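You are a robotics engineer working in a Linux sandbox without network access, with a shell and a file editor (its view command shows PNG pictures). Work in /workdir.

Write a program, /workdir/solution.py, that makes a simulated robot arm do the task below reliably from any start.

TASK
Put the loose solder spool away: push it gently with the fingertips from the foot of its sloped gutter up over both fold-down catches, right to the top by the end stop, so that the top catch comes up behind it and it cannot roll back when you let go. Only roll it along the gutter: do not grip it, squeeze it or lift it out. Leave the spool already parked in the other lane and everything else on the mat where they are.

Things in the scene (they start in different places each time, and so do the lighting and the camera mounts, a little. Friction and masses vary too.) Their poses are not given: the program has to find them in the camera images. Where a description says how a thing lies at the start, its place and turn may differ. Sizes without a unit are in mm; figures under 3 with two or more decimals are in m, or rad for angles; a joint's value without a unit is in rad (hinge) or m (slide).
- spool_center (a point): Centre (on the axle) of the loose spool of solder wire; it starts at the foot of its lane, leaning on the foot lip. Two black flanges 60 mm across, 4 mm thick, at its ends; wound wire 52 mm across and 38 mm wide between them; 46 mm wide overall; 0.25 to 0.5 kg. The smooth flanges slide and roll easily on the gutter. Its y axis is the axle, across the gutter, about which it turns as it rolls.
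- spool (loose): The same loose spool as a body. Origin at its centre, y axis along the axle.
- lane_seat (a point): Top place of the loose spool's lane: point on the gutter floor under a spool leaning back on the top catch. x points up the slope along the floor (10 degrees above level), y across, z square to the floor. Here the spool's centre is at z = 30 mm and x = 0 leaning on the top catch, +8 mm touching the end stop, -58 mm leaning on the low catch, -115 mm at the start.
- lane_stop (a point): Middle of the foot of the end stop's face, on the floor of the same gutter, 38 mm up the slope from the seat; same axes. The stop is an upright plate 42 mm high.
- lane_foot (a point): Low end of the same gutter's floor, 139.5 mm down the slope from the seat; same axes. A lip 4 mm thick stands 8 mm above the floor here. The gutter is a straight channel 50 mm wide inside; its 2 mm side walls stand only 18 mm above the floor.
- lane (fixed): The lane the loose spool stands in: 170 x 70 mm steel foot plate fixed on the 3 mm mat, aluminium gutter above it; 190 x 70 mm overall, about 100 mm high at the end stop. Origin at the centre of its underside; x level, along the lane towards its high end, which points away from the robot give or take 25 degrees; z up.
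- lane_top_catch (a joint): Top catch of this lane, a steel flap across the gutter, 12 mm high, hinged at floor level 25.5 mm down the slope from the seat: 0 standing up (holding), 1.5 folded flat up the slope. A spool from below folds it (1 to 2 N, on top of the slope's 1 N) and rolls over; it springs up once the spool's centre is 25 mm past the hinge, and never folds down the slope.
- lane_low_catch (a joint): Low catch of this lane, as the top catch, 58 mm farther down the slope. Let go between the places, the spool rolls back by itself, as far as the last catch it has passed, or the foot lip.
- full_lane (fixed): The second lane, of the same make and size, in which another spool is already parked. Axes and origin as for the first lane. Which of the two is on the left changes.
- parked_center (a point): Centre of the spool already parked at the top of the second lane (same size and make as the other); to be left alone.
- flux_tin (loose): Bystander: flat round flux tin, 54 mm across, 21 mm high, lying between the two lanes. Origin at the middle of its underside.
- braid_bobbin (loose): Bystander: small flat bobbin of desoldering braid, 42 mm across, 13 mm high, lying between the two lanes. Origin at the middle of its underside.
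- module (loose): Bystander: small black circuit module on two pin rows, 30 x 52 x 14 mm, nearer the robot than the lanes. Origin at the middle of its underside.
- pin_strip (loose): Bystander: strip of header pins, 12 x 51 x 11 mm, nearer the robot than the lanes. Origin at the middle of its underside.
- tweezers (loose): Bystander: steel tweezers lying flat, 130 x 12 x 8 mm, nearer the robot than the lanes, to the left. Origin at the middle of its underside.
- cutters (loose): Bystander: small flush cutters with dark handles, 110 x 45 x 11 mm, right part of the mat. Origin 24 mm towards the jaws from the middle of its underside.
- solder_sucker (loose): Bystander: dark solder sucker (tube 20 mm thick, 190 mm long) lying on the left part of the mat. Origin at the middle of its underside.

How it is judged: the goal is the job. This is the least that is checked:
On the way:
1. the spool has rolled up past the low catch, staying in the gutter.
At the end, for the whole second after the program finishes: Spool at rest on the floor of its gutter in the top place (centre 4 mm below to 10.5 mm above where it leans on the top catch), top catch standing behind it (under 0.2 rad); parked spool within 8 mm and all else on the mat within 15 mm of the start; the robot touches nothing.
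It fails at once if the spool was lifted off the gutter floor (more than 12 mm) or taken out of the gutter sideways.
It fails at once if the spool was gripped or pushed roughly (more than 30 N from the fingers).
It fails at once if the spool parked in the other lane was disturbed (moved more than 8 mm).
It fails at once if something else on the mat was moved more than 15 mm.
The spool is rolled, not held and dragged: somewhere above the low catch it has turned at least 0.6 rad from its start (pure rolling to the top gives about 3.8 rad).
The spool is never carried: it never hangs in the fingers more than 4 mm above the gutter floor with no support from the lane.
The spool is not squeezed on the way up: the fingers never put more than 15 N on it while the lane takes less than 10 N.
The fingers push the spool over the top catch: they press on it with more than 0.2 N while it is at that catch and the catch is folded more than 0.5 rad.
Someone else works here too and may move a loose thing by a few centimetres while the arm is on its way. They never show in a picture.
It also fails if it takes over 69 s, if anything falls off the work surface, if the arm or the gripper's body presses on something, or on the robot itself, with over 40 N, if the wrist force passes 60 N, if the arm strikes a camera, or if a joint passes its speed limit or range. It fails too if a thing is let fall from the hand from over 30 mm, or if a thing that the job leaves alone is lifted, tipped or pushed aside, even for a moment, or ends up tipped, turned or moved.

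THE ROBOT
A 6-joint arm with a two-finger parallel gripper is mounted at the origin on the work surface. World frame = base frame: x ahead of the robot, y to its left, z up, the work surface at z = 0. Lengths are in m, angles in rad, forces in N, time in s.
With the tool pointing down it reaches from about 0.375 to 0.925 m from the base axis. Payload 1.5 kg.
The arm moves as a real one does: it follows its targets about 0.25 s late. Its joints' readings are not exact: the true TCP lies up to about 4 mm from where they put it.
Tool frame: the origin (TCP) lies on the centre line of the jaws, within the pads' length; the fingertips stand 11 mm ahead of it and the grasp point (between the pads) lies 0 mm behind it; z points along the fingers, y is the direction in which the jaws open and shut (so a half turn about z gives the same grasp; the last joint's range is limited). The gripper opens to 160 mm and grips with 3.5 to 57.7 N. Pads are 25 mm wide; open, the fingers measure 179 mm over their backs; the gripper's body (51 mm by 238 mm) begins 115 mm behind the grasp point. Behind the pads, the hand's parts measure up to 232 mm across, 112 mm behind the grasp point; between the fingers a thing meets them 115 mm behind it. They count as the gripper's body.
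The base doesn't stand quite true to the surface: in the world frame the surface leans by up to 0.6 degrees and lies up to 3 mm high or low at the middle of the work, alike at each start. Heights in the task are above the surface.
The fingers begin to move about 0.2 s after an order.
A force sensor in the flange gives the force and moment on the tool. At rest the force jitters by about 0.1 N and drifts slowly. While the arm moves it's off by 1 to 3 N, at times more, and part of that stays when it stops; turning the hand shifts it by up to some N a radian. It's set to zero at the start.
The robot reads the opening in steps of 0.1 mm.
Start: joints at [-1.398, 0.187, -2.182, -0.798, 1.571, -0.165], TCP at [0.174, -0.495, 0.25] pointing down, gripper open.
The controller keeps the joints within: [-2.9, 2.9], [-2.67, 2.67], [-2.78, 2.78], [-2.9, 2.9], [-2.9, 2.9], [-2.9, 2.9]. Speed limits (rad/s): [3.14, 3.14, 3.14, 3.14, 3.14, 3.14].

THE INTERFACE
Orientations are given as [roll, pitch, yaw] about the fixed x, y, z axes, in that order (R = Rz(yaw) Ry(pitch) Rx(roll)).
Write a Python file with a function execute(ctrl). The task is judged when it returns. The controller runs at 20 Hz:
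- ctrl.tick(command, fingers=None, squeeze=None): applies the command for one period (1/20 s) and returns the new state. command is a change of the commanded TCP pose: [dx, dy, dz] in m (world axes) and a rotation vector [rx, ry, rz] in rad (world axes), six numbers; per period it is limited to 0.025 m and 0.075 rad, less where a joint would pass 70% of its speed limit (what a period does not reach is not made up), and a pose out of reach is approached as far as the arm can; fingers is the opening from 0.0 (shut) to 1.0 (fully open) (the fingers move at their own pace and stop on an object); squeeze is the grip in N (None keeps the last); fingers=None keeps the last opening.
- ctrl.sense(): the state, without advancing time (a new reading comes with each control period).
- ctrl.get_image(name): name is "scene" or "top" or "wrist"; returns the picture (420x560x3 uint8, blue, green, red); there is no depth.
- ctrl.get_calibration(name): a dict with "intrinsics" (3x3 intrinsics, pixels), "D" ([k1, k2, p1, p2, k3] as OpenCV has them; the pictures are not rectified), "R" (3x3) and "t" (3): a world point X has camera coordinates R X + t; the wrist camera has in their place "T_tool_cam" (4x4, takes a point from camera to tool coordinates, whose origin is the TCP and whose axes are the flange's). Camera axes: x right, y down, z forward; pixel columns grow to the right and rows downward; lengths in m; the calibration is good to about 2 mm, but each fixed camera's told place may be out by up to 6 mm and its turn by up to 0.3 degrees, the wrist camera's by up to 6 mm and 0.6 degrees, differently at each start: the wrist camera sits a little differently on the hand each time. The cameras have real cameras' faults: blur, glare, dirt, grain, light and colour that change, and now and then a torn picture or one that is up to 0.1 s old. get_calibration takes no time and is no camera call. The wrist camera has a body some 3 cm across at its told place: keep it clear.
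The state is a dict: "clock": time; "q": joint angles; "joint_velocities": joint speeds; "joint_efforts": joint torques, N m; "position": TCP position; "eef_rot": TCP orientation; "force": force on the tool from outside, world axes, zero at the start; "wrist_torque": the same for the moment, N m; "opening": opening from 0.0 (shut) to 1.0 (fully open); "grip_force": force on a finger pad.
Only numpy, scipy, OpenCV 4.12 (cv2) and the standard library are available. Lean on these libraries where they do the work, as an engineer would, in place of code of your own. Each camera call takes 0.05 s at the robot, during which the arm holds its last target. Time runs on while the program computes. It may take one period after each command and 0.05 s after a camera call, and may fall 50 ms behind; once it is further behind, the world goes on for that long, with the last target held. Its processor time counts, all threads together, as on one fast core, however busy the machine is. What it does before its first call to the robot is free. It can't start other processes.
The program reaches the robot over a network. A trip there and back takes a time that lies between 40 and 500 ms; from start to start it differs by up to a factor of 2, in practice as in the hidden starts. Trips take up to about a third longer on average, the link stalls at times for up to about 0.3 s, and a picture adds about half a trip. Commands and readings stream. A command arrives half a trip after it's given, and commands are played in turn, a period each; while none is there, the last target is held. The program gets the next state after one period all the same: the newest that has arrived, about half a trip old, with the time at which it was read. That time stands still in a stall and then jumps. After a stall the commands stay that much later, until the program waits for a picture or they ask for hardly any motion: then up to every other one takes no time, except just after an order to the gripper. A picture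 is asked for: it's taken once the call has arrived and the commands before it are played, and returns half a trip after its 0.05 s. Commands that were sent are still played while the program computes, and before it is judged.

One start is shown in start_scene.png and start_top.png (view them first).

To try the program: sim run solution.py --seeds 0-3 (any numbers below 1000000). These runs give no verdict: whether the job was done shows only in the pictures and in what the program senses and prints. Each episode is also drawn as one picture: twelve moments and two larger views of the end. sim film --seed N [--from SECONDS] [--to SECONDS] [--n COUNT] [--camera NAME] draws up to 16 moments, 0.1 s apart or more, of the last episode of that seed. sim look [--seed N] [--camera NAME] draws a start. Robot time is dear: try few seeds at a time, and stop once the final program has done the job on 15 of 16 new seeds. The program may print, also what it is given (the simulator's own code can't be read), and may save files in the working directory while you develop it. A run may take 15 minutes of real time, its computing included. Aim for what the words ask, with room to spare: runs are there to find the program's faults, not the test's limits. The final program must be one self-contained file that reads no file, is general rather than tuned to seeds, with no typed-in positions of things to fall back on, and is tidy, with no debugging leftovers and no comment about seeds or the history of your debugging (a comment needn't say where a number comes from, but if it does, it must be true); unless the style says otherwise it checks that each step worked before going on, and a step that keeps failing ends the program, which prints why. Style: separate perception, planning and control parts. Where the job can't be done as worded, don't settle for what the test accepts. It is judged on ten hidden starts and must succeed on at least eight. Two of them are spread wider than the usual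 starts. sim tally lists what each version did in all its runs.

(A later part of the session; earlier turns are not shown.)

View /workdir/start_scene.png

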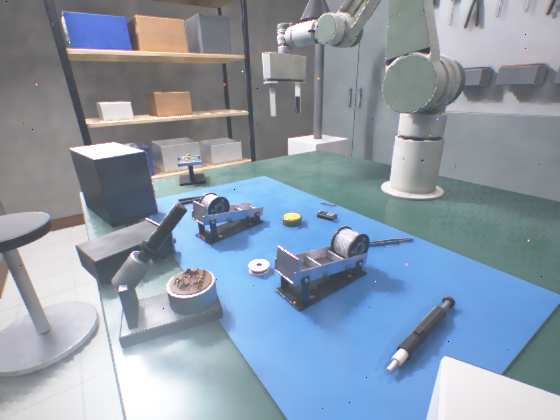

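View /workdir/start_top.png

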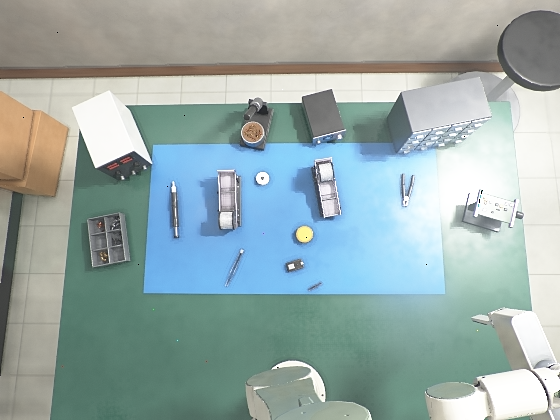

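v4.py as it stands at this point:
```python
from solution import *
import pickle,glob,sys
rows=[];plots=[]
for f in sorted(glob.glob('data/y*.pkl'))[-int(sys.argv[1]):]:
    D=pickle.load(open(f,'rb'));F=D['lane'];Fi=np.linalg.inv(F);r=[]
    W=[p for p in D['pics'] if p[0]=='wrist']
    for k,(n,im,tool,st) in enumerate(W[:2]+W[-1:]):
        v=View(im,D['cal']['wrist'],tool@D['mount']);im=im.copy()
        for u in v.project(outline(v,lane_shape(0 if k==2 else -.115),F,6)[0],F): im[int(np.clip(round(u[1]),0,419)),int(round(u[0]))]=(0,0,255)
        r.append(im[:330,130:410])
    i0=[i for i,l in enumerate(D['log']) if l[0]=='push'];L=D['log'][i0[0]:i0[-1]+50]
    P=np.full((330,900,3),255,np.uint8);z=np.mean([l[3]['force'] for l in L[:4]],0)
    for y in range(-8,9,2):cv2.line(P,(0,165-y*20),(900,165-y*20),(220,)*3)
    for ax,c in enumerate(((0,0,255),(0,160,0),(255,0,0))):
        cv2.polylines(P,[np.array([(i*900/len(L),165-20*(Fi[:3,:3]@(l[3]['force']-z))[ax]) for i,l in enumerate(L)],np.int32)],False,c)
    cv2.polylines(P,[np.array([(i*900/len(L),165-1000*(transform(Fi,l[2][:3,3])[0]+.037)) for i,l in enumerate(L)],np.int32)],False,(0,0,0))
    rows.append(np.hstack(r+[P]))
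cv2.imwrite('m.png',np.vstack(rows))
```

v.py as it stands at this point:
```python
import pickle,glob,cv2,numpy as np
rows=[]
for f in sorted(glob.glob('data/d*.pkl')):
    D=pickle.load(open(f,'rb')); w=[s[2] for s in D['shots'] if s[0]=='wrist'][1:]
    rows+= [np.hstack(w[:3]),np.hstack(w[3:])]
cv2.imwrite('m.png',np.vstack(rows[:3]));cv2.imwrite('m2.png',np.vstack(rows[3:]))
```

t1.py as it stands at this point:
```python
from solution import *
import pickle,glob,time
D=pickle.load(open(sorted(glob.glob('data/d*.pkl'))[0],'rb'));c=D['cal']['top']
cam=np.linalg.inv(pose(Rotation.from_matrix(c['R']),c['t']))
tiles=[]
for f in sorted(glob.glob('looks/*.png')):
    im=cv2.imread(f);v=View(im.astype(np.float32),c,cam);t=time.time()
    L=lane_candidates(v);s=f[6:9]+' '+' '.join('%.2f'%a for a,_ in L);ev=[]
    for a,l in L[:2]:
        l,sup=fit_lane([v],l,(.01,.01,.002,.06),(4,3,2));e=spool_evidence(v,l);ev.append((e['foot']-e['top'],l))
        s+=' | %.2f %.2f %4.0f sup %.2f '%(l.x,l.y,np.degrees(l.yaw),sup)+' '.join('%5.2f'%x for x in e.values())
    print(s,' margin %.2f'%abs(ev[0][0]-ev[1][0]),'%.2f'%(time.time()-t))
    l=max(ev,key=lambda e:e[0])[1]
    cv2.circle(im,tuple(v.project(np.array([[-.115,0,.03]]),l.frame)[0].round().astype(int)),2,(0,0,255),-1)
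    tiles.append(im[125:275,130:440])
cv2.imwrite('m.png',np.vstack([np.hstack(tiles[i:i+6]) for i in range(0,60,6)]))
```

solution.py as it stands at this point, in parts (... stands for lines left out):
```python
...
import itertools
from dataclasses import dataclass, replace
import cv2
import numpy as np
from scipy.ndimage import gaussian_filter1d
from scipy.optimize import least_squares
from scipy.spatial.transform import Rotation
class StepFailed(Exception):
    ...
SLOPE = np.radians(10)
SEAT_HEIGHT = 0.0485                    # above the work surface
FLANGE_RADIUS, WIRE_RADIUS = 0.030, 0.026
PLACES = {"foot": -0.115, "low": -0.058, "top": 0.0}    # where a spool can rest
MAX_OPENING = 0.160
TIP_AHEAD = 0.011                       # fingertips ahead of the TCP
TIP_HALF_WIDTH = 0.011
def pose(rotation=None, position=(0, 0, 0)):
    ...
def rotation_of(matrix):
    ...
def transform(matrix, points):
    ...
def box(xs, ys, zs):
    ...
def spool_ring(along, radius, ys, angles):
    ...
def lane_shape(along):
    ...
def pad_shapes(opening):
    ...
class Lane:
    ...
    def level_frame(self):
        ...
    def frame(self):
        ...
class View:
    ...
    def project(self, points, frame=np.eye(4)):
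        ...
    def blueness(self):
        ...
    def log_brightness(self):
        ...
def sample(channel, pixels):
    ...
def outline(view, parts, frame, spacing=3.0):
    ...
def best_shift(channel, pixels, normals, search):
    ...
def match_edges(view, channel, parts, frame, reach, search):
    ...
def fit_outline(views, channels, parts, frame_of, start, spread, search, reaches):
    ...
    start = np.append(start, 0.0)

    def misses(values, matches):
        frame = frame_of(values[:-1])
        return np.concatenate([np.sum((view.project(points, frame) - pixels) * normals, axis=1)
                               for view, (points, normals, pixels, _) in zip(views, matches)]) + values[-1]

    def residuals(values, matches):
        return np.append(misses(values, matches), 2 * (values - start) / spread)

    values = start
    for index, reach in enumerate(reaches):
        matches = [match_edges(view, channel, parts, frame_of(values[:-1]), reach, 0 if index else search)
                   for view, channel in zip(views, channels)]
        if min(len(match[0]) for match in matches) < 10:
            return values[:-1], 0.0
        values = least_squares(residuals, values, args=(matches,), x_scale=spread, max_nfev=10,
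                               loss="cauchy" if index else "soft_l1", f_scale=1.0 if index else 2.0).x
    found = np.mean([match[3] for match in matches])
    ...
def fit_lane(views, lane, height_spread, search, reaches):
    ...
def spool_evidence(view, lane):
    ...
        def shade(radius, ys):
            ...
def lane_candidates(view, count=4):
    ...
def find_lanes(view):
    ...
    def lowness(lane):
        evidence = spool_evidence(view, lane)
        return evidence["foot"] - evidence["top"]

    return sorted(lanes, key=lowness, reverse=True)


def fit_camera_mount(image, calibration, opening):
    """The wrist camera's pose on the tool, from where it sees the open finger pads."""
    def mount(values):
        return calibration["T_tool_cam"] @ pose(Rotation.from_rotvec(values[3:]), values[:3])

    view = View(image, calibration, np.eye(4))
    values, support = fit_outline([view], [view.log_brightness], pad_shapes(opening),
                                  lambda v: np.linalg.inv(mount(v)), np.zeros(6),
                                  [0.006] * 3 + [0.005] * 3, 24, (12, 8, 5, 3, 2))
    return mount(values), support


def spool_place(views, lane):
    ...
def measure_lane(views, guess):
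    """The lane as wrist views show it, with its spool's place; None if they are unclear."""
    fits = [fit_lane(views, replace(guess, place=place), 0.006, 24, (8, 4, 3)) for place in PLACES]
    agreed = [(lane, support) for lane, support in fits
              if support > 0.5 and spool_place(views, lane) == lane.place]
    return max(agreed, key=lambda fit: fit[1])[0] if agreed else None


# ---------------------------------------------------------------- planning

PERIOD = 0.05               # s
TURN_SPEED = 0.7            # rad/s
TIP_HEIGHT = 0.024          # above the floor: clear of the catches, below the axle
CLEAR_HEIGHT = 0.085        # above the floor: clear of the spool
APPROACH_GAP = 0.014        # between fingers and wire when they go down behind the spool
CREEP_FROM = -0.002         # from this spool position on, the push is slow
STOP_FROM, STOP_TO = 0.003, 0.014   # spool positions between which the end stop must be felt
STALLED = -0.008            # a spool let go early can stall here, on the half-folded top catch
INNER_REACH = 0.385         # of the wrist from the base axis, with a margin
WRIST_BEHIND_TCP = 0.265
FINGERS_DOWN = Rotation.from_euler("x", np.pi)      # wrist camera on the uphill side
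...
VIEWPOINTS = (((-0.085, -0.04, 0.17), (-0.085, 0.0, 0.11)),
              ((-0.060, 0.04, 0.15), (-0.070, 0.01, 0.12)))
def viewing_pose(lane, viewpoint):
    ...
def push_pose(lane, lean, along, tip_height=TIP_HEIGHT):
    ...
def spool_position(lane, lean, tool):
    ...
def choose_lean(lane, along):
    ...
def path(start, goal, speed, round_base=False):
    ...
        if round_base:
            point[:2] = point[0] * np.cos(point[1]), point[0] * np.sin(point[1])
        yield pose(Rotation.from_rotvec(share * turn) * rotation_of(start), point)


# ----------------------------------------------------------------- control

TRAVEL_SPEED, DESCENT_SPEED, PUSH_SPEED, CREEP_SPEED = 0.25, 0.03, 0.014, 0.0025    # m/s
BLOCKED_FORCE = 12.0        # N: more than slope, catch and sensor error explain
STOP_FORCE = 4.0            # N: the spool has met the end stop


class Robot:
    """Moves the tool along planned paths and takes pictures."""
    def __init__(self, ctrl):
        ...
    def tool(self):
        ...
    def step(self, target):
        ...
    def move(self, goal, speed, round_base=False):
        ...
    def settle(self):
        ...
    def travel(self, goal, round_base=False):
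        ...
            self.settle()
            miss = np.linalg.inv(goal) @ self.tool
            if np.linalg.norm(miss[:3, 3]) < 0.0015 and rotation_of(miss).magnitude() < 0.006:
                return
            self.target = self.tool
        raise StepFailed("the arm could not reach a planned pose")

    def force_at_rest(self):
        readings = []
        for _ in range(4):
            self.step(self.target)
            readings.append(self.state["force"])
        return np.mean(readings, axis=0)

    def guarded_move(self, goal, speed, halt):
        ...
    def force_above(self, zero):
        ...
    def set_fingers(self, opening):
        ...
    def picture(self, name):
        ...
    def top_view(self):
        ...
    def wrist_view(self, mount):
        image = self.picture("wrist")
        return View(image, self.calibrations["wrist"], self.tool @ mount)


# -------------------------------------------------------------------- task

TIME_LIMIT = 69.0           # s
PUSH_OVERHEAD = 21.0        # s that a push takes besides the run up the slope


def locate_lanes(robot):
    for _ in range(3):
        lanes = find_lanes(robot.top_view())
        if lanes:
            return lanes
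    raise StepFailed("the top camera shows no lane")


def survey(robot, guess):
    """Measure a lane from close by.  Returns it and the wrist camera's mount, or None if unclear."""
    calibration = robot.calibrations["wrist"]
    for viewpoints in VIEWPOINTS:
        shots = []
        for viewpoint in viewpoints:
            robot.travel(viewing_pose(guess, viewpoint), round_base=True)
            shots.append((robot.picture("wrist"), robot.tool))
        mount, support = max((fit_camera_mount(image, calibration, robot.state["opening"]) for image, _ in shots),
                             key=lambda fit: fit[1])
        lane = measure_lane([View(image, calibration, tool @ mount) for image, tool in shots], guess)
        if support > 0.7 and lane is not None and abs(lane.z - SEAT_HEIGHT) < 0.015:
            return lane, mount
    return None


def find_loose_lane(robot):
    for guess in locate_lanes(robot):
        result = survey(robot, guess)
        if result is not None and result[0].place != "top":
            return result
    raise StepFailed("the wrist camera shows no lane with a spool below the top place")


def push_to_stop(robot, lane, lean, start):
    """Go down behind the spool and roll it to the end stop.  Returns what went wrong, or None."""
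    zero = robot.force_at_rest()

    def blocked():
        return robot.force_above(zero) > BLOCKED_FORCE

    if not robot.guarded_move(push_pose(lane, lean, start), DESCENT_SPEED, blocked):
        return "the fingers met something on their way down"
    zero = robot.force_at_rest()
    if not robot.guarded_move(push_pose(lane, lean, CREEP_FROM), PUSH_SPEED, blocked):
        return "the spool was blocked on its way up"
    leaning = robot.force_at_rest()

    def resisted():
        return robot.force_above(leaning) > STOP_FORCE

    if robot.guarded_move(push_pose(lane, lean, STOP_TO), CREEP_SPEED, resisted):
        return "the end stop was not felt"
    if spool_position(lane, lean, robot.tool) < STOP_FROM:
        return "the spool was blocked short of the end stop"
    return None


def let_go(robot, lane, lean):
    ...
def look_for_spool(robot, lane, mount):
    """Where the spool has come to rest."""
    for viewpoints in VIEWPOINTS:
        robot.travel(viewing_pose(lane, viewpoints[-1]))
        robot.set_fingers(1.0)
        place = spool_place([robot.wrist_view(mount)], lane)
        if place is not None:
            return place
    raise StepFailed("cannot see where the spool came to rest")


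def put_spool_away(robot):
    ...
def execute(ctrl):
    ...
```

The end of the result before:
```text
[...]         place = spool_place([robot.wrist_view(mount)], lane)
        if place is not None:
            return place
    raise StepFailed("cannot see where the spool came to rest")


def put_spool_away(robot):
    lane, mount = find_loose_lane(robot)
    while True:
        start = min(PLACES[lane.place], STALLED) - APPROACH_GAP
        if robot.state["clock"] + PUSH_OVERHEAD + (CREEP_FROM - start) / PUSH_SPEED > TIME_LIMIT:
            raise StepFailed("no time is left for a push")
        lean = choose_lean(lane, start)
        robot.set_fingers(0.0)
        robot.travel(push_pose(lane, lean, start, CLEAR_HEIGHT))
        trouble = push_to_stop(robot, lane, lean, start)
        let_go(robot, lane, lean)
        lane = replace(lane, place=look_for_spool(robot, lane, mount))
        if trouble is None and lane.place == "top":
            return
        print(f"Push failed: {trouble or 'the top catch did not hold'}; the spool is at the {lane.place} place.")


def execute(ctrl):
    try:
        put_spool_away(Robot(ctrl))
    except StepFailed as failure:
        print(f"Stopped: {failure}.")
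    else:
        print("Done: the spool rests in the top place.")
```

```bash
cd /workdir; python3 - <<'E'
s=open('solution.py').read()
s=s.replace('''    def force_at_rest(self):
        readings = []''','''    def force_at_rest(self):
        self.settle()
        readings = []''').replace('= 0.25, 0.03, 0.014, 0.0025    #','= 0.2, 0.03, 0.014, 0.0025     #').replace('PUSH_OVERHEAD = 21.0','PUSH_OVERHEAD = 23.0')
open('solution.py','w').write(s)
E
md5sum solution.py; sim run solution.py --seeds 2000-2003
cat > ends.py <<'E'
import cv2,numpy as np,glob,sys,os
T=[]
for s in range(int(sys.argv[1]),int(sys.argv[2])+1):
    f=max(glob.glob(f'pics/film_*_{s}.png'),key=os.path.getmtime);im=cv2.imread(f)
    t=np.hstack([im[675:1025,190:410],cv2.resize(np.vstack([im[60:225,40:300],im[510:675,940:1200]]),(276,350)),im[775:1125,720:1070]]);cv2.putText(t,str(s),(5,340),0,.6,(0,0,255),2);T.append(t)
cv2.imwrite('m.png',np.vstack([np.hstack(T[i:i+2]) for i in range(0,len(T),2)]))
E
python3 ends.py 2000 2003
```

View /workdir/m.png

```text
8d256c0a09a13d05d9bd1312f85cd9ab  solution.py
seed 2000: ran (41.88 s, 0.92 s of it while the program computed)
  peaks (forces smoothed over 0.04 s; joint_speed as a share of its limit): {'wrist_N': 7.34, 'joint_speed': 0.33}
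  printed:
    Done: the spool rests in the top place.
seed 2001: ran (42.23 s, 0.92 s of it while the program computed)
  peaks (forces smoothed over 0.04 s; joint_speed as a share of its limit): {'wrist_N': 7.69, 'joint_speed': 0.25}
  printed:
    Done: the spool rests in the top place.
seed 2002: ran (42.89 s, 0.92 s of it while the program computed)
  peaks (forces smoothed over 0.04 s; joint_speed as a share of its limit): {'wrist_N': 9.5, 'joint_speed': 0.4}
  printed:
    Done: the spool rests in the top place.
seed 2003: ran (41.18 s, 0.88 s of it while the program computed)
  peaks (forces smoothed over 0.04 s; joint_speed as a share of its limit): {'wrist_N': 6.89, 'joint_speed': 0.29}
  printed:
    Done: the spool rests in the top place.
seed 2000 drawn, picture: /workdir/pics/film_18_2000.png
seed 2001 drawn, picture: /workdir/pics/film_18_2001.png
seed 2002 drawn, picture: /workdir/pics/film_18_2002.png
seed 2003 drawn, picture: /workdir/pics/film_18_2003.png
4 run
```

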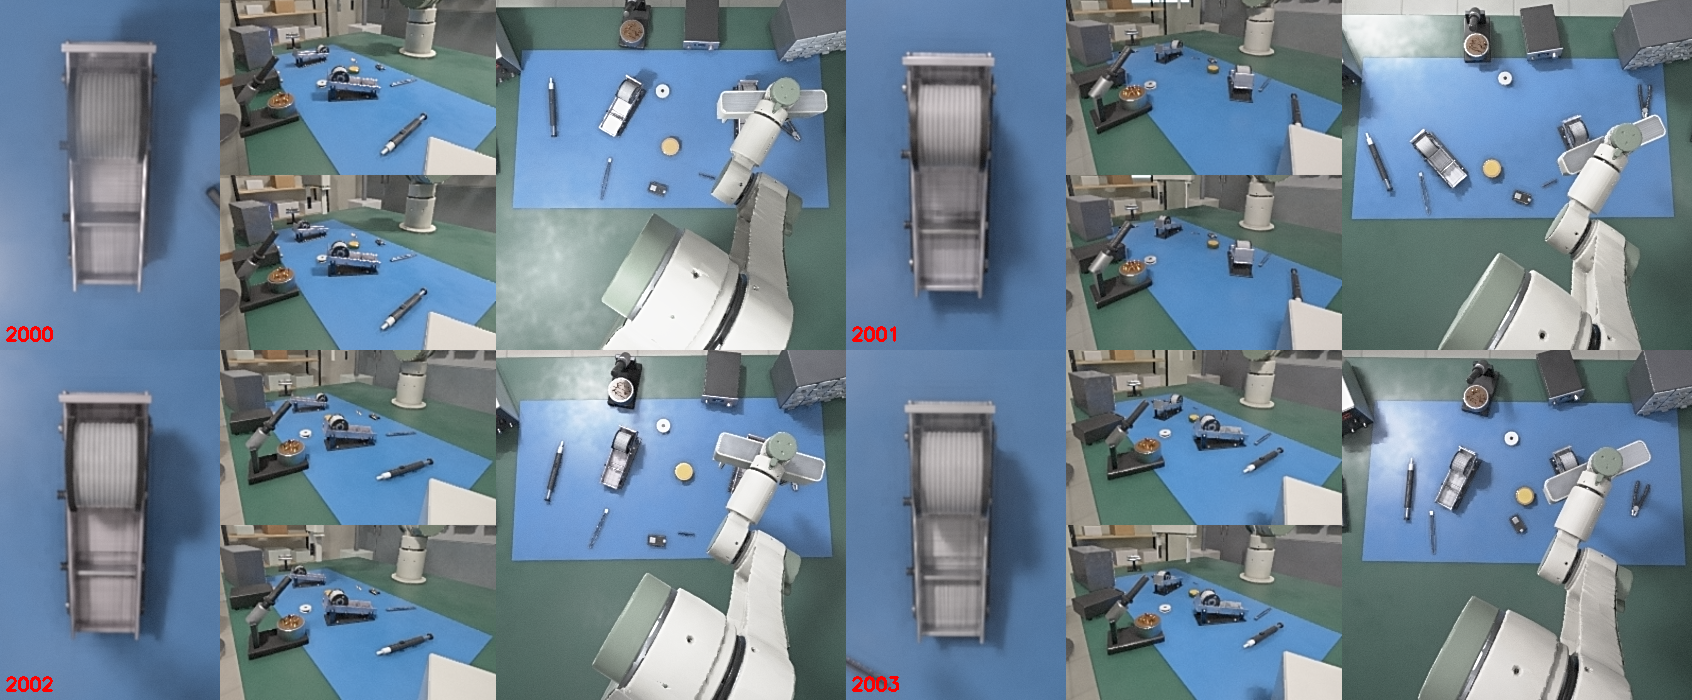

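```bash
cd /workdir; sim run solution.py --seeds 2004-2009 | grep -v -e drawn -e printed; python3 ends.py 2004 2009
```

View /workdir/m.png

```text
seed 2004: ran (45.76 s, 1.34 s of it while the program computed)
  peaks (forces smoothed over 0.04 s; joint_speed as a share of its limit): {'wrist_N': 6.22, 'joint_speed': 0.33}
    Done: the spool rests in the top place.
seed 2005: ran (42.47 s, 0.95 s of it while the program computed)
  peaks (forces smoothed over 0.04 s; joint_speed as a share of its limit): {'wrist_N': 8.99, 'joint_speed': 0.21}
    Done: the spool rests in the top place.
seed 2006: ran (43.05 s, 0.92 s of it while the program computed)
  peaks (forces smoothed over 0.04 s; joint_speed as a share of its limit): {'wrist_N': 7.19, 'joint_speed': 0.4}
    Done: the spool rests in the top place.
seed 2007: ran (42.09 s, 0.83 s of it while the program computed)
  peaks (forces smoothed over 0.04 s; joint_speed as a share of its limit): {'wrist_N': 7.98, 'joint_speed': 0.39}
    Done: the spool rests in the top place.
seed 2008: ran (46.27 s, 1.28 s of it while the program computed)
  peaks (forces smoothed over 0.04 s; joint_speed as a share of its limit): {'wrist_N': 8.13, 'joint_speed': 0.4}
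    Done: the spool rests in the top place.
seed 2009: ran (43.66 s, 0.84 s of it while the program computed)
  peaks (forces smoothed over 0.04 s; joint_speed as a share of its limit): {'wrist_N': 7.56, 'joint_speed': 0.22}
    Done: the spool rests in the top place.
6 run
```

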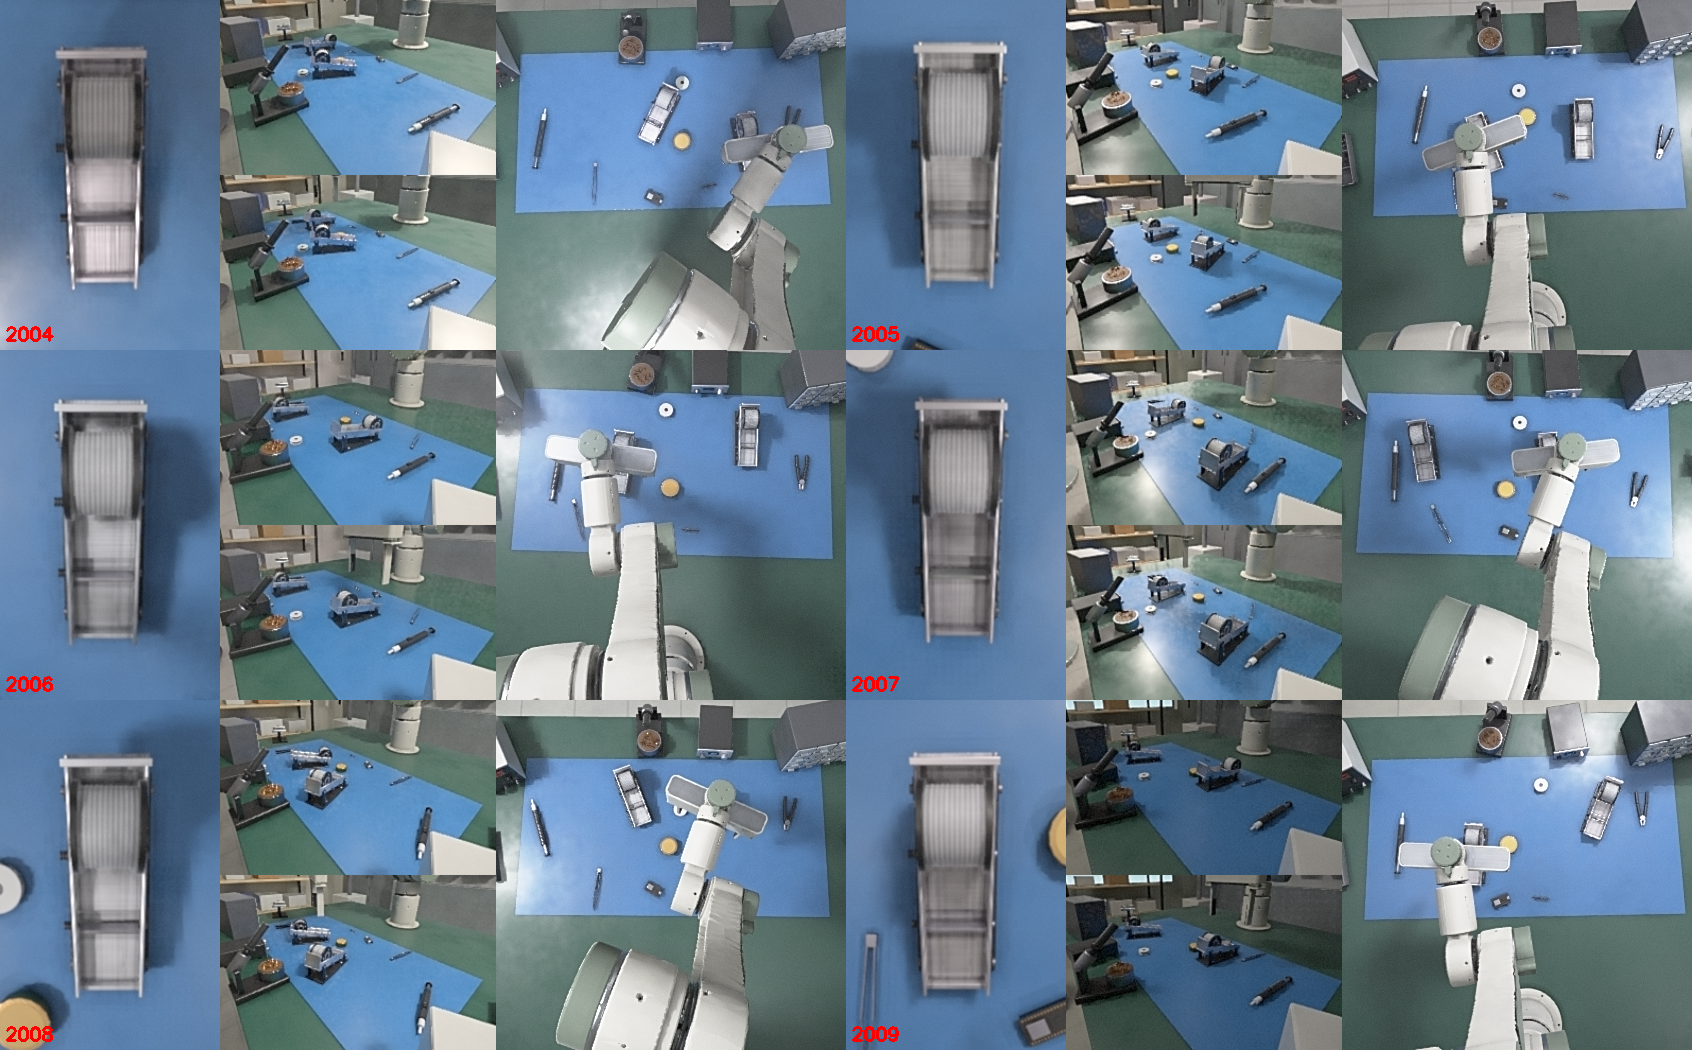

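```bash
cd /workdir; cat solution.py dev_tail.py - > dev_s.py <<'E'
def put_spool_away(r): find_loose_lane(r)
E
sim run dev_s.py --seeds 2004,2008 | grep -v drawn
cat > t5.py <<'E'
from solution import *
import pickle,glob,sys
np.set_printoptions(precision=1,suppress=True,linewidth=200)
T=[]
for f in sorted(glob.glob('data/y*.pkl'))[-2:]:
    D=pickle.load(open(f,'rb'));ct=D['cal']['top'];g=find_lanes(View(D['pics'][0][1].astype(np.float32),ct,np.linalg.inv(pose(Rotation.from_matrix(ct['R']),ct['t']))))[0]
    W=D['pics'][1:];c=D['cal']['wrist'];row=[]
    for k in range(0,len(W),2):
        m,s=max((fit_camera_mount(w[1].astype(np.float32),c,1.) for w in W[k:k+2]),key=lambda x:x[1]);print('mount',s)
        V=[View(w[1].astype(np.float32),c,w[2]@m) for w in W[k:k+2]]
        for p in list(PLACES)[::-1]:
            l,s=fit_lane(V,replace(g,place=p),.006,24,(8,4,3));print(p,np.array([l.x,l.y,l.z,l.yaw])*1000,round(s,2),[np.array(list(spool_evidence(v,l).values()))*100 for v in V])
        for v in V:
            im=v.image.astype(np.uint8)
            for u in v.project(outline(v,lane_shape(-.115),l.frame,4)[0],l.frame): im[int(np.clip(round(u[1]),0,419)),int(round(u[0]))]=(0,0,255)
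            row.append(cv2.resize(im[:340,150:390],None,fx=2,fy=2))
    T.append(np.hstack((row*2)[:4]))
cv2.imwrite('m.png',np.vstack(T))
E
python3 t5.py
```

View /workdir/m.png

```text
seed 2004: ran (15.84 s, 1.33 s of it while the program computed)
  peaks (forces smoothed over 0.04 s; joint_speed as a share of its limit): {'wrist_N': 0.88, 'joint_speed': 0.15}
  printed:
    mount 0.98 mount 0.78 lane support 0.69
    mount 0.40 mount 0.84 lane support 0.67
    ev foot [ 23.3 -11.7  10.1]
    lane [ 535.8 -221.7   45.8  146.7] foot 14.0417
    Done: the spool rests in the top place.
seed 2008: ran (16.43 s, 1.31 s of it while the program computed)
  peaks (forces smoothed over 0.04 s; joint_speed as a share of its limit): {'wrist_N': 0.92, 'joint_speed': 0.12}
  printed:
    mount 0.00 mount 0.00 lane support 0.73
    ev foot [ 42.6 -12.4  -3.7]
    mount 0.14 mount 0.75 lane support 0.73
    ev foot [47.7 -5.9 15.8]
    lane [ 639.6 -130.1   46.  -406.4] foot 14.6417
    Done: the spool rests in the top place.
2 run
mount 0.9772727272727273
top [ 522.6 -223.6   58.1  146.6] 0.55 [array([9.6, 4.6, 8. ]), array([  5.9, -12. ,  24.8])]
low [ 522.5 -223.5   58.6  149.6] 0.57 [array([9.5, 4.7, 7.6]), array([  5.1, -13.1,  24.9])]
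foot [ 534.4 -220.6   41.   154.7] 0.68 [array([19.2,  8.8,  8.7]), array([ 19.5, -24.3,  14.3])]
mount 0.839080459770115
top [ 526.  -223.1   72.1  137.3] 0.55 [array([-3. , -3.6, 11.4]), array([ -9.2, -34.3,  17.5])]
low [ 526.4 -223.    60.5  151.1] 0.54 [array([21.4, -3.2, 14.5]), array([ 13.1, -13.7,  15.4])]
foot [ 535.8 -221.7   45.7  146.5] 0.67 [array([30.2, -4. , 15. ]), array([ 16.2, -19.2,   5.3])]
mount 0.08333333333333334
top [ 639.2 -129.    44.3 -408.5] 0.7 [array([39. , -1.4, -9. ]), array([ 45.3, -27.5,   6.7])]
low [ 639.2 -129.    44.7 -406.9] 0.68 [array([39.4, -1.4, -8.8]), array([ 45.5, -25.5,   6.5])]
foot [ 639.4 -128.9   45.4 -402.9] 0.74 [array([ 39.7,  -1.4, -10.1]), array([ 45.6, -26.3,  -1.7])]
mount 0.14444444444444446
top [ 633.6 -128.7   54.5 -417.3] 0.69 [array([41.1,  8.4, 42.2]), array([39.9,  8. , 28. ])]
low [ 633.4 -128.6   57.7 -418.7] 0.67 [array([42.7, 11.5, 42.5]), array([43.7, 12.8, 27.7])]
foot [ 633.9 -129.8   44.6 -426.2] 0.72 [array([45.8, 11.7, 40.8]), array([45.2, -0.1, 26. ])]
```

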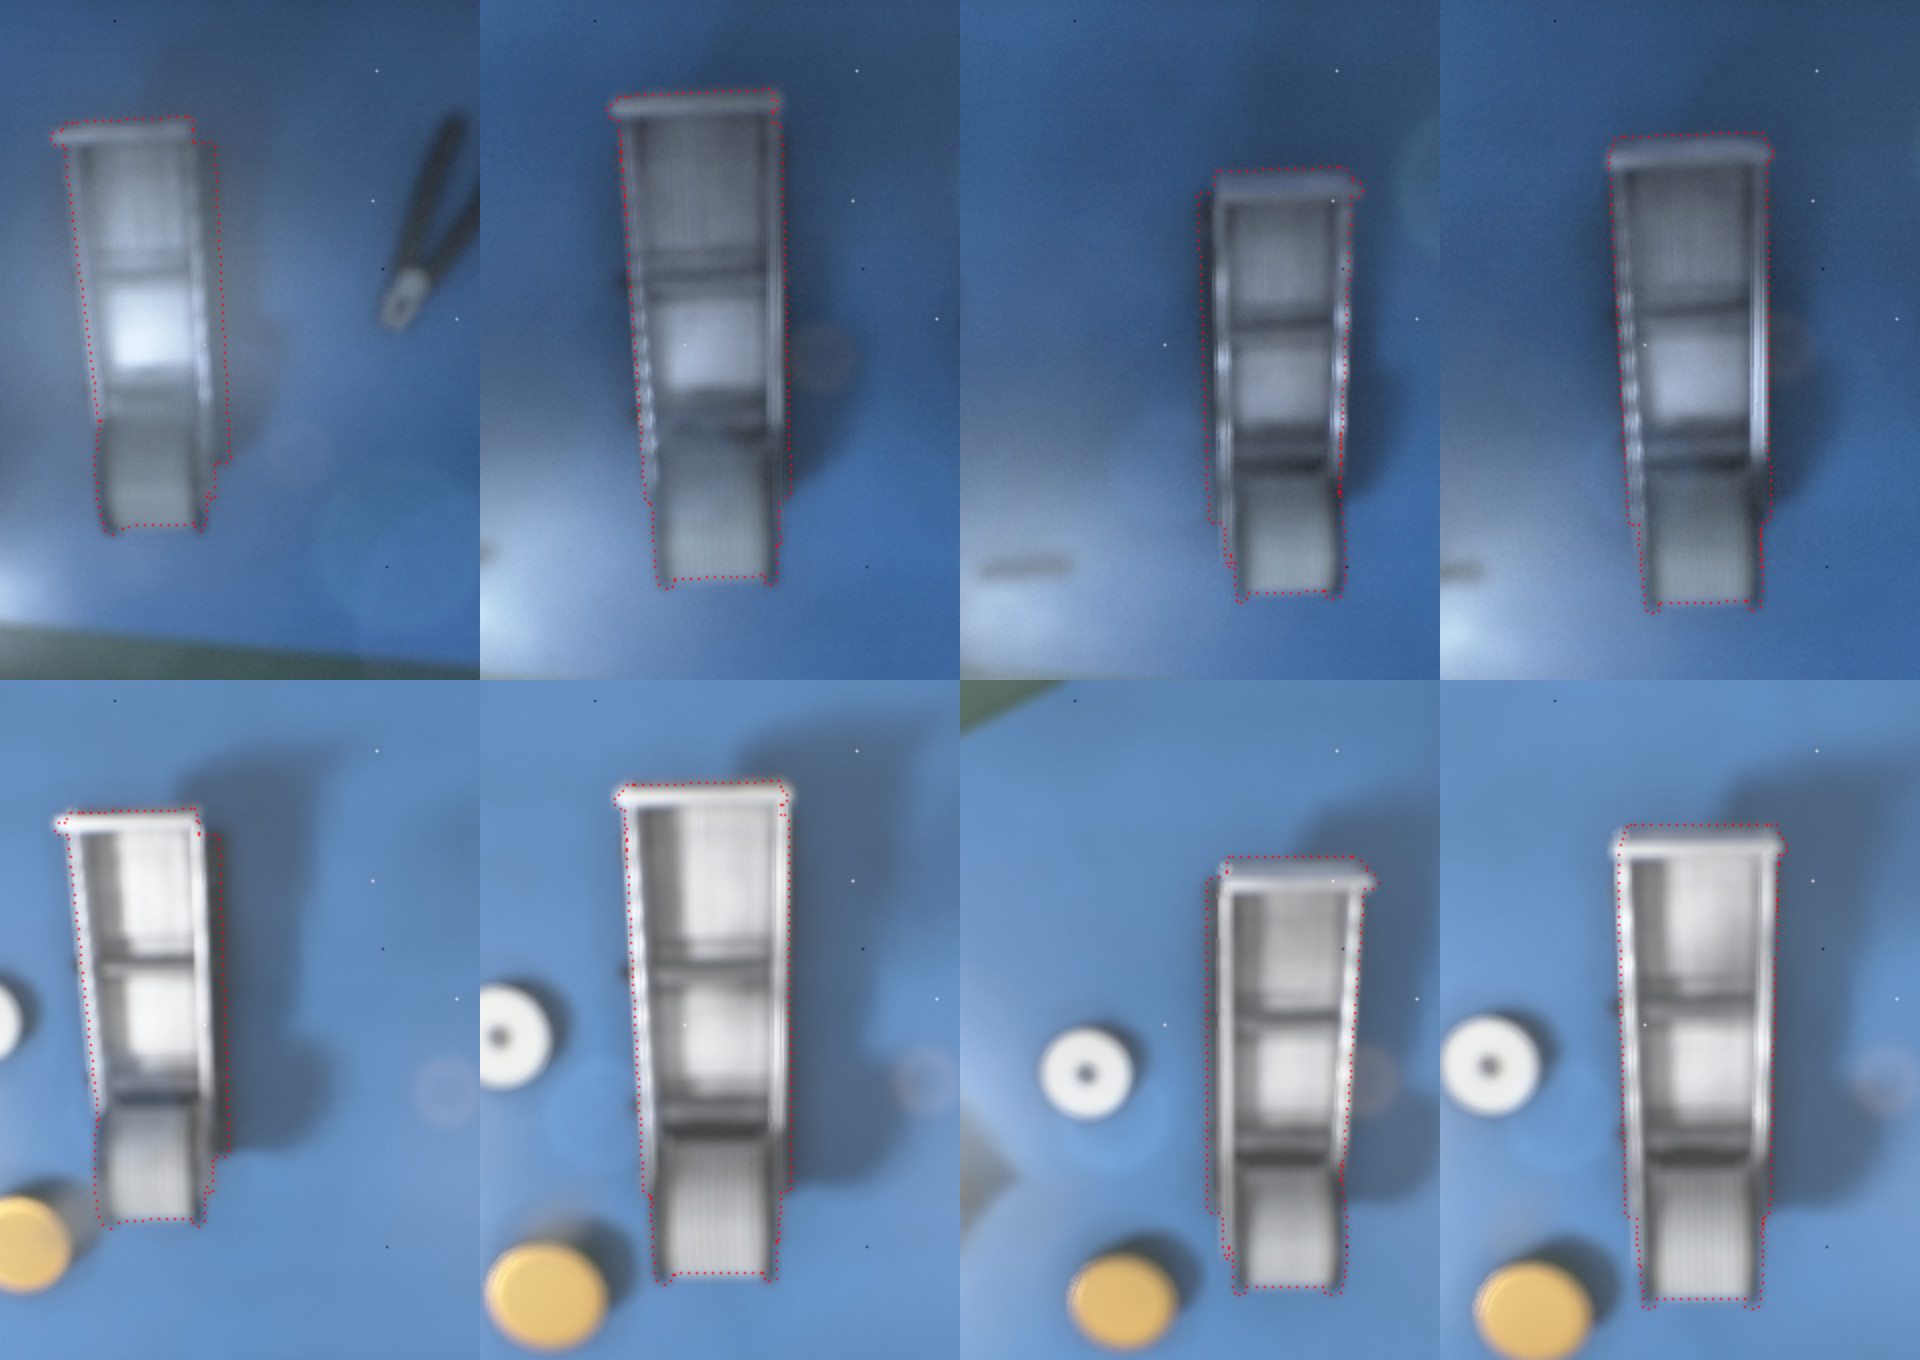

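```bash
cd /workdir; cat > t6.py <<'E'
from solution import *
import pickle,glob,sys
T=[]
for f in sorted(glob.glob('data/y*.pkl'))[-2:]:
    D=pickle.load(open(f,'rb'));c=D['cal']['wrist'];row=[]
    for w in D['pics'][1:]:
        m,s=fit_camera_mount(w[1].astype(np.float32),c,w[3]['opening']);im=w[1].copy();print(s,w[3]['opening'],(m-c['T_tool_cam'])[:3,3]*1000)
        for M,col in((m,(0,0,255)),(c['T_tool_cam'],(0,255,0))):
            v=View(im,c,M)
            for u in v.project(outline(v,pad_shapes(1),np.eye(4),4)[0]): im[int(np.clip(round(u[1]),0,419)),int(round(u[0]))]=col
        row.append(cv2.resize(im[200:400],None,fx=1.7,fy=1.7))
    T.append(np.vstack(row))
cv2.imwrite('m.png',np.hstack(T))
E
python3 t6.py
```

View /workdir/m.png

```text
0.9772727272727273 1.000250062515629 [ 0.32709108  2.61943904 -0.78843084]
0.7840909090909092 1.000250062515629 [ 0.23775924  2.35304993 -1.27638146]
0.39999999999999997 1.000250062515629 [-0.21348048  3.05577126 -1.93601144]
0.839080459770115 1.000250062515629 [ 0.21725372  2.09395644 -1.20566274]
0.0 1.000250062515629 [0.95995286 2.00707313 3.63883806]
0.0 1.000250062515629 [2.87051729 1.87083606 4.34168578]
0.13513513513513514 1.000250062515629 [4.55085126 1.2001914  2.12323121]
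0.7513513513513513 1.000250062515629 [5.77972603 1.75994592 4.45868055]
```

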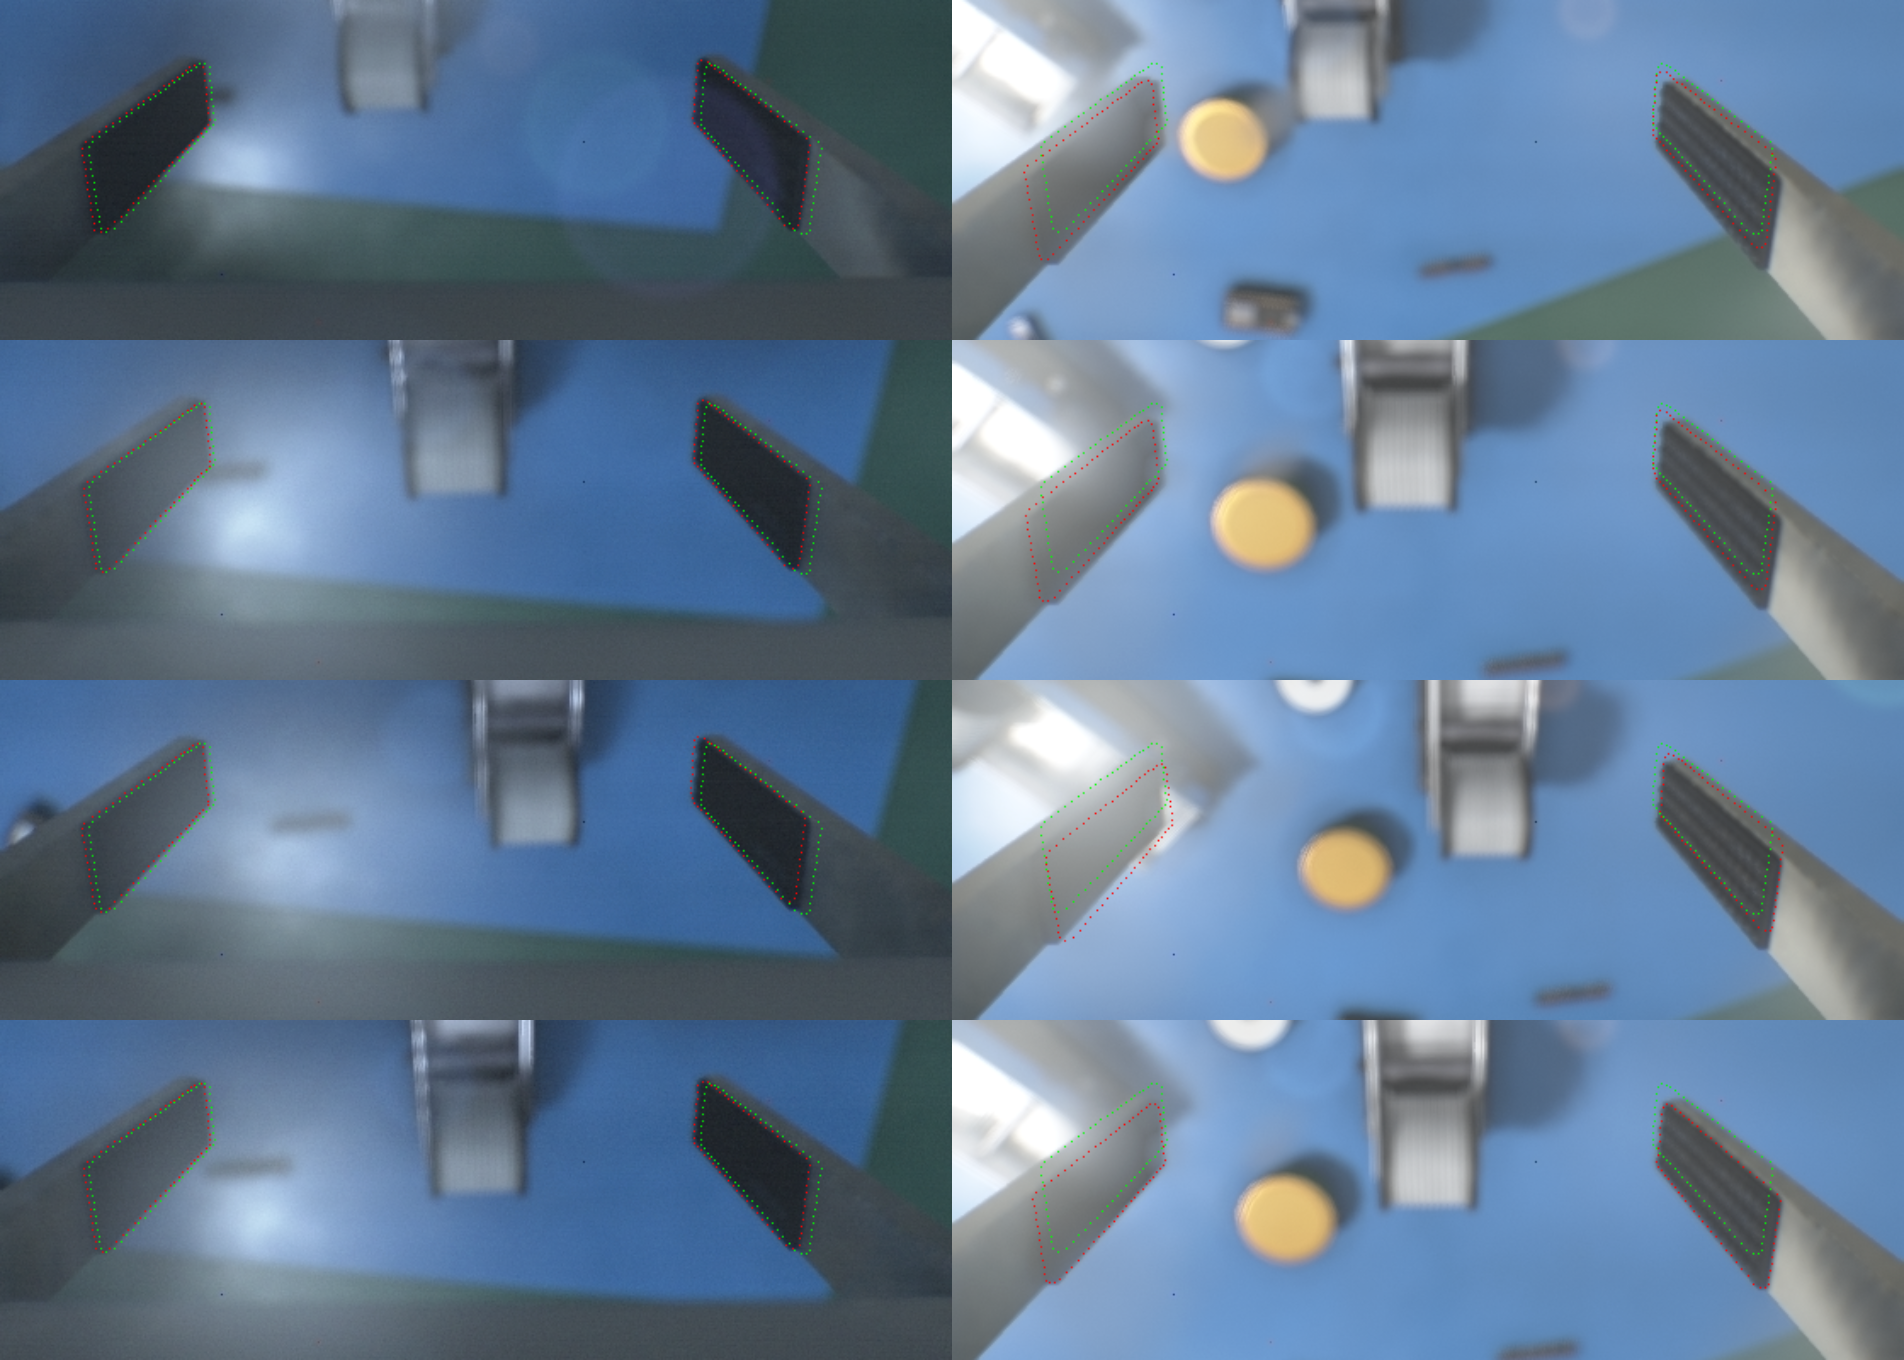

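```bash
cd /workdir; cp solution.py old.py; python3 - <<'E'
s=open('solution.py').read()
def rep(a,b):
    global s
    assert a in s,a
    s=s.replace(a,b)
rep('''    def residuals(values, matches):
        return np.append(misses(values, matches), 2 * (values - start) / spread)
''','''    def residuals(values, matches, weights):
        return np.append(weights * misses(values, matches), 2 * (values - start) / spread)
''')
rep('''        values = least_squares(residuals, values, args=(matches,), x_scale=spread, max_nfev=10,
                               loss="cauchy" if index else "soft_l1", f_scale=1.0 if index else 2.0).x
''','''        for tolerance in (reach if index else np.inf, reach / 2, reach / 3):
            weights = 1 / np.hypot(1, misses(values, matches) / tolerance)      # Cauchy weights
            values = least_squares(residuals, values, args=(matches, weights), x_scale=spread, max_nfev=3).x
''')
a=s.index('def fit_camera_mount');b=s.index('# ---------------------------------------------------------------- planning')
s=s[:a]+'''def fit_camera_mount(images, calibration, opening):
    """The wrist camera's pose on the tool, from where it sees the open finger pads, and the fit's support."""
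    def mount(values):
        return calibration["T_tool_cam"] @ pose(Rotation.from_rotvec(values[3:]), values[:3])

    def fit(image):
        view = View(image, calibration, np.eye(4))
        return fit_outline([view], [view.log_brightness], pad_shapes(opening), lambda v: np.linalg.inv(mount(v)),
                           np.zeros(6), [0.006] * 3 + [0.005] * 3, 24, (12, 8, 5, 3, 2))

    # The pads stay put from picture to picture while glare moves, so the darkest pixels show them well.
    values, support = max(map(fit, [*images, np.min(images, axis=0)]), key=lambda result: result[1])
    return mount(values), support


def spool_place(sightings):
    """Where a spool rests, from (view, lane) pairs; None if the pictures do not show it clearly."""
    evidence = [spool_evidence(view, lane) for view, lane in sightings]
    ranked = sorted(((np.mean([e[place] for e in evidence]), place) for place in PLACES), reverse=True)
    (best, place), (second, _) = ranked[:2]
    return place if best > 0.15 and best > second + 0.1 else None


def measure_lane(views, top_view, guess):
    """Refine the top view's `guess` of a lane with wrist views; None if they are unclear."""
    fits = [fit_lane(views, replace(guess, place=place), 0.006, 24, (8, 4, 3)) for place in PLACES]
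    agreed = [(lane, support) for lane, support in fits
              if support > 0.5 and abs(lane.z - SEAT_HEIGHT) < 0.015
              and spool_place([(top_view, guess)] + [(view, lane) for view in views]) == lane.place]
    return max(agreed, key=lambda fit: fit[1])[0] if agreed else None


'''+s[b:]
a=s.index('def locate_lanes');b=s.index('def push_to_stop')
s=s[:a]+'''def locate_lanes(robot):
    for _ in range(3):
        top_view = robot.top_view()
        lanes = find_lanes(top_view)
        if lanes:
            return top_view, lanes
    raise StepFailed("the top camera shows no lane")


def survey(robot, top_view, guess, pad_images):
    """Measure a lane from close by.  Returns it and the wrist camera's mount, or None if unclear."""
    calibration = robot.calibrations["wrist"]
    for viewpoints in VIEWPOINTS:
        shots = []
        for viewpoint in viewpoints:
            robot.travel(viewing_pose(guess, viewpoint), round_base=True)
            shots.append((robot.picture("wrist"), robot.tool))
        pad_images = pad_images + [image for image, _ in shots]
        mount, support = fit_camera_mount(pad_images, calibration, robot.state["opening"])
        if support > 0.7:
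            lane = measure_lane([View(image, calibration, tool @ mount) for image, tool in shots], top_view, guess)
            if lane is not None:
                return lane, mount
    return None


def find_loose_lane(robot):
    top_view, guesses = locate_lanes(robot)
    pad_images = [robot.picture("wrist")]
    for guess in guesses:
        result = survey(robot, top_view, guess, pad_images)
        if result is not None and result[0].place != "top":
            return result
    raise StepFailed("the wrist camera shows no lane with a spool below the top place")


'''+s[b:]
rep('spool_place([robot.wrist_view(mount)], lane)','spool_place([(robot.wrist_view(mount), lane)])')
open('solution.py','w').write(s)
E
cat > t7.py <<'E'
from solution import *
import pickle,glob,sys,time
np.set_printoptions(precision=1,suppress=True,linewidth=200)
rng=np.random.default_rng(0)
for f in sorted(glob.glob('data/y*.pkl')):
    D=pickle.load(open(f,'rb'));ct=D['cal']['top'];t=time.time();tv=View(D['pics'][0][1].astype(np.float32),ct,np.linalg.inv(pose(Rotation.from_matrix(ct['R']),ct['t'])));g=find_lanes(tv)[0];t0=time.time()-t
    W=D['pics'][1:];c=D['cal']['wrist'];print(f,D['lane'][:3,3]*1000,'%.2fs'%t0)
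    for k in ((0,2) if not any(l[0]=='push' for l in D['log']) else (0,)):
        I=[w[1].astype(np.float32) for w in W[k:k+2]];t=time.time();m,s=fit_camera_mount(I,c,1.)
        V=[View(i,c,w[2]@m) for i,w in zip(I,W[k:])];l=measure_lane(V,tv,g);t=time.time()-t
        print('  mount',[round(fit_camera_mount([i],c,1.)[1],2) for i in I],round(s,2),transform(np.linalg.inv(m),[.011,0,.011])*1000,'%.2fs'%t,l and (np.array([l.x,l.y,l.z,l.yaw])*1000,l.place,round(fit_lane(V,l,.006,0,(3,))[1],2),np.mean([list(spool_evidence(*a).values()) for a in [(tv,g)]+[(v,l) for v in V]],0)*100),end=' ')
        e=[]
        for _ in range(3):
            q=measure_lane(V,tv,replace(g,x=g.x+rng.normal()*.002,y=g.y+rng.normal()*.002,yaw=g.yaw+rng.normal()*.04));e.append(q and round(np.linalg.norm(q.frame[:3,3]-l.frame[:3,3])*1000,1))
        print([x and float(x) for x in e])
D=pickle.load(open(sorted(glob.glob('data/d*.pkl'))[0],'rb'));c=D['cal']['top']
cam=np.linalg.inv(pose(Rotation.from_matrix(c['R']),c['t']));import old;bad=0
for f in sorted(glob.glob('looks/*.png')):
    v=View(cv2.imread(f).astype(np.float32),c,cam);a=find_lanes(v);b=old.find_lanes(v)
    d=np.hypot(a[0].x-b[0].x,a[0].y-b[0].y)
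    if d>.003 or len(a)<2 or spool_place([(v,a[0])])!='foot':print(f,d,len(a),spool_evidence(v,a[0]))
E
python3 t7.py | sed 's/np.float64//g;s/array//g'
```

```text
data/y1799214803238.pkl [ 521.1 -203.6   44.3] 0.42s
  mount [(1.0), (0.99)] 1.0 [  3.9  17.2 206.2] 0.45s (([ 521.8, -203.9,   44.1,  -64.5]), 'foot', (0.69), ([80.8,  5.5,  6.4])) [(0.0), (0.0), (0.0)]
data/y1799214803890.pkl [516.5 217.1  44. ] 0.42s
  mount [(0.95), (0.97)] 0.97 [  0.5  14.7 203.6] 0.46s (([ 516.6,  217.2,   44.1, -255.9]), 'foot', (0.72), ([52.4,  4.8, 13.5])) [(0.0), (0.0), (0.0)]
data/y1799214803936.pkl [521.9 286.1  43.7] 0.41s
  mount [(1.0), (0.99)] 1.0 [ -4.5   9.3 204.3] 0.45s (([523. , 286.7,  43.8, 390.1]), 'foot', (0.71), ([52.9,  5.4,  8.3])) [(0.0), (0.0), (0.0)]
data/y1799214803953.pkl [558.   41.5  42.5] 0.42s
  mount [(0.95), (0.98)] 0.98 [ -0.   16.5 204.3] 0.45s (([558.6,  41.4,  42.8, 155.5]), 'foot', (0.72), ([74.7,  0.8, 27.8])) [(0.0), (0.0), (0.0)]
data/y1799214873772.pkl [516.5 217.1  44. ] 0.42s
  mount [(0.95), (0.97)] 0.97 [  0.5  14.7 203.6] 0.45s (([ 516.6,  217.2,   44.1, -255.9]), 'foot', (0.72), ([52.4,  4.8, 13.5])) [(0.0), 0.1, (0.0)]
data/y1799214903724.pkl [636.4 188.5  46. ] 0.42s
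  mount [(0.93), (0.96)] 0.96 [  0.7   9.1 203.8] 0.45s (([637.3, 188.6,  45.9, 118.2]), 'foot', (0.77), ([67.1, 12. ,  9.1])) [(0.0), (0.0), (0.0)]
data/y1799214962264.pkl [636.4 188.5  46. ] 0.43s
  mount [(0.93), (0.96)] 0.96 [  0.7   9.1 203.8] 0.46s (([637.3, 188.6,  45.9, 118.2]), 'foot', (0.77), ([67.1, 12. ,  9.1])) [(0.0), (0.0), (0.0)]
data/y1799214998013.pkl [626.3 129.9  43.2] 0.42s
  mount [(1.0), (0.99)] 1.0 [ -3.3  16.8 200.2] 0.46s (([626.2, 129.8,  43.3, 215.9]), 'foot', (0.72), ([67.6, 29.5, 29.5])) [(0.0), (0.0), (0.0)]
data/y1799215161622.pkl [ 535.8 -221.7   45.8] 0.42s
  mount [(0.98), (0.79)] 0.98 [ -4.2  12.8 207.8] 0.46s (([ 534.6, -220.7,   41.8,  154.6]), 'foot', (0.67), ([41.3, -7.5,  7.5])) [None, 0.1, (0.0)]
  mount [(0.87), (0.84)] 0.91 [ -4.   12.8 207.8] 0.45s (([ 535.6, -221.8,   45.1,  147. ]), 'foot', (0.67), ([ 43.6, -10. ,   6.4])) [0.2, 0.1, None]
data/y1799215162013.pkl [ 639.6 -130.1   46. ] 0.42s
  mount [(0.53), (0.77)] 0.77 [ -1.7  19.5 204.1] 0.47s (([ 638.9, -127.9,   41.6, -386.2]), 'foot', (0.74), ([57.6, -9.2, -1.4])) [(0.0), (0.0), (0.0)]
  mount [(0.72), (0.75)] 0.75 [ -1.7  19.4 204.1] 0.50s (([ 639.5, -130.7,   46.3, -403.9]), 'foot', (0.73), ([59.6,  3.4, 20.4])) [(0.0), (0.0), (0.0)]
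```

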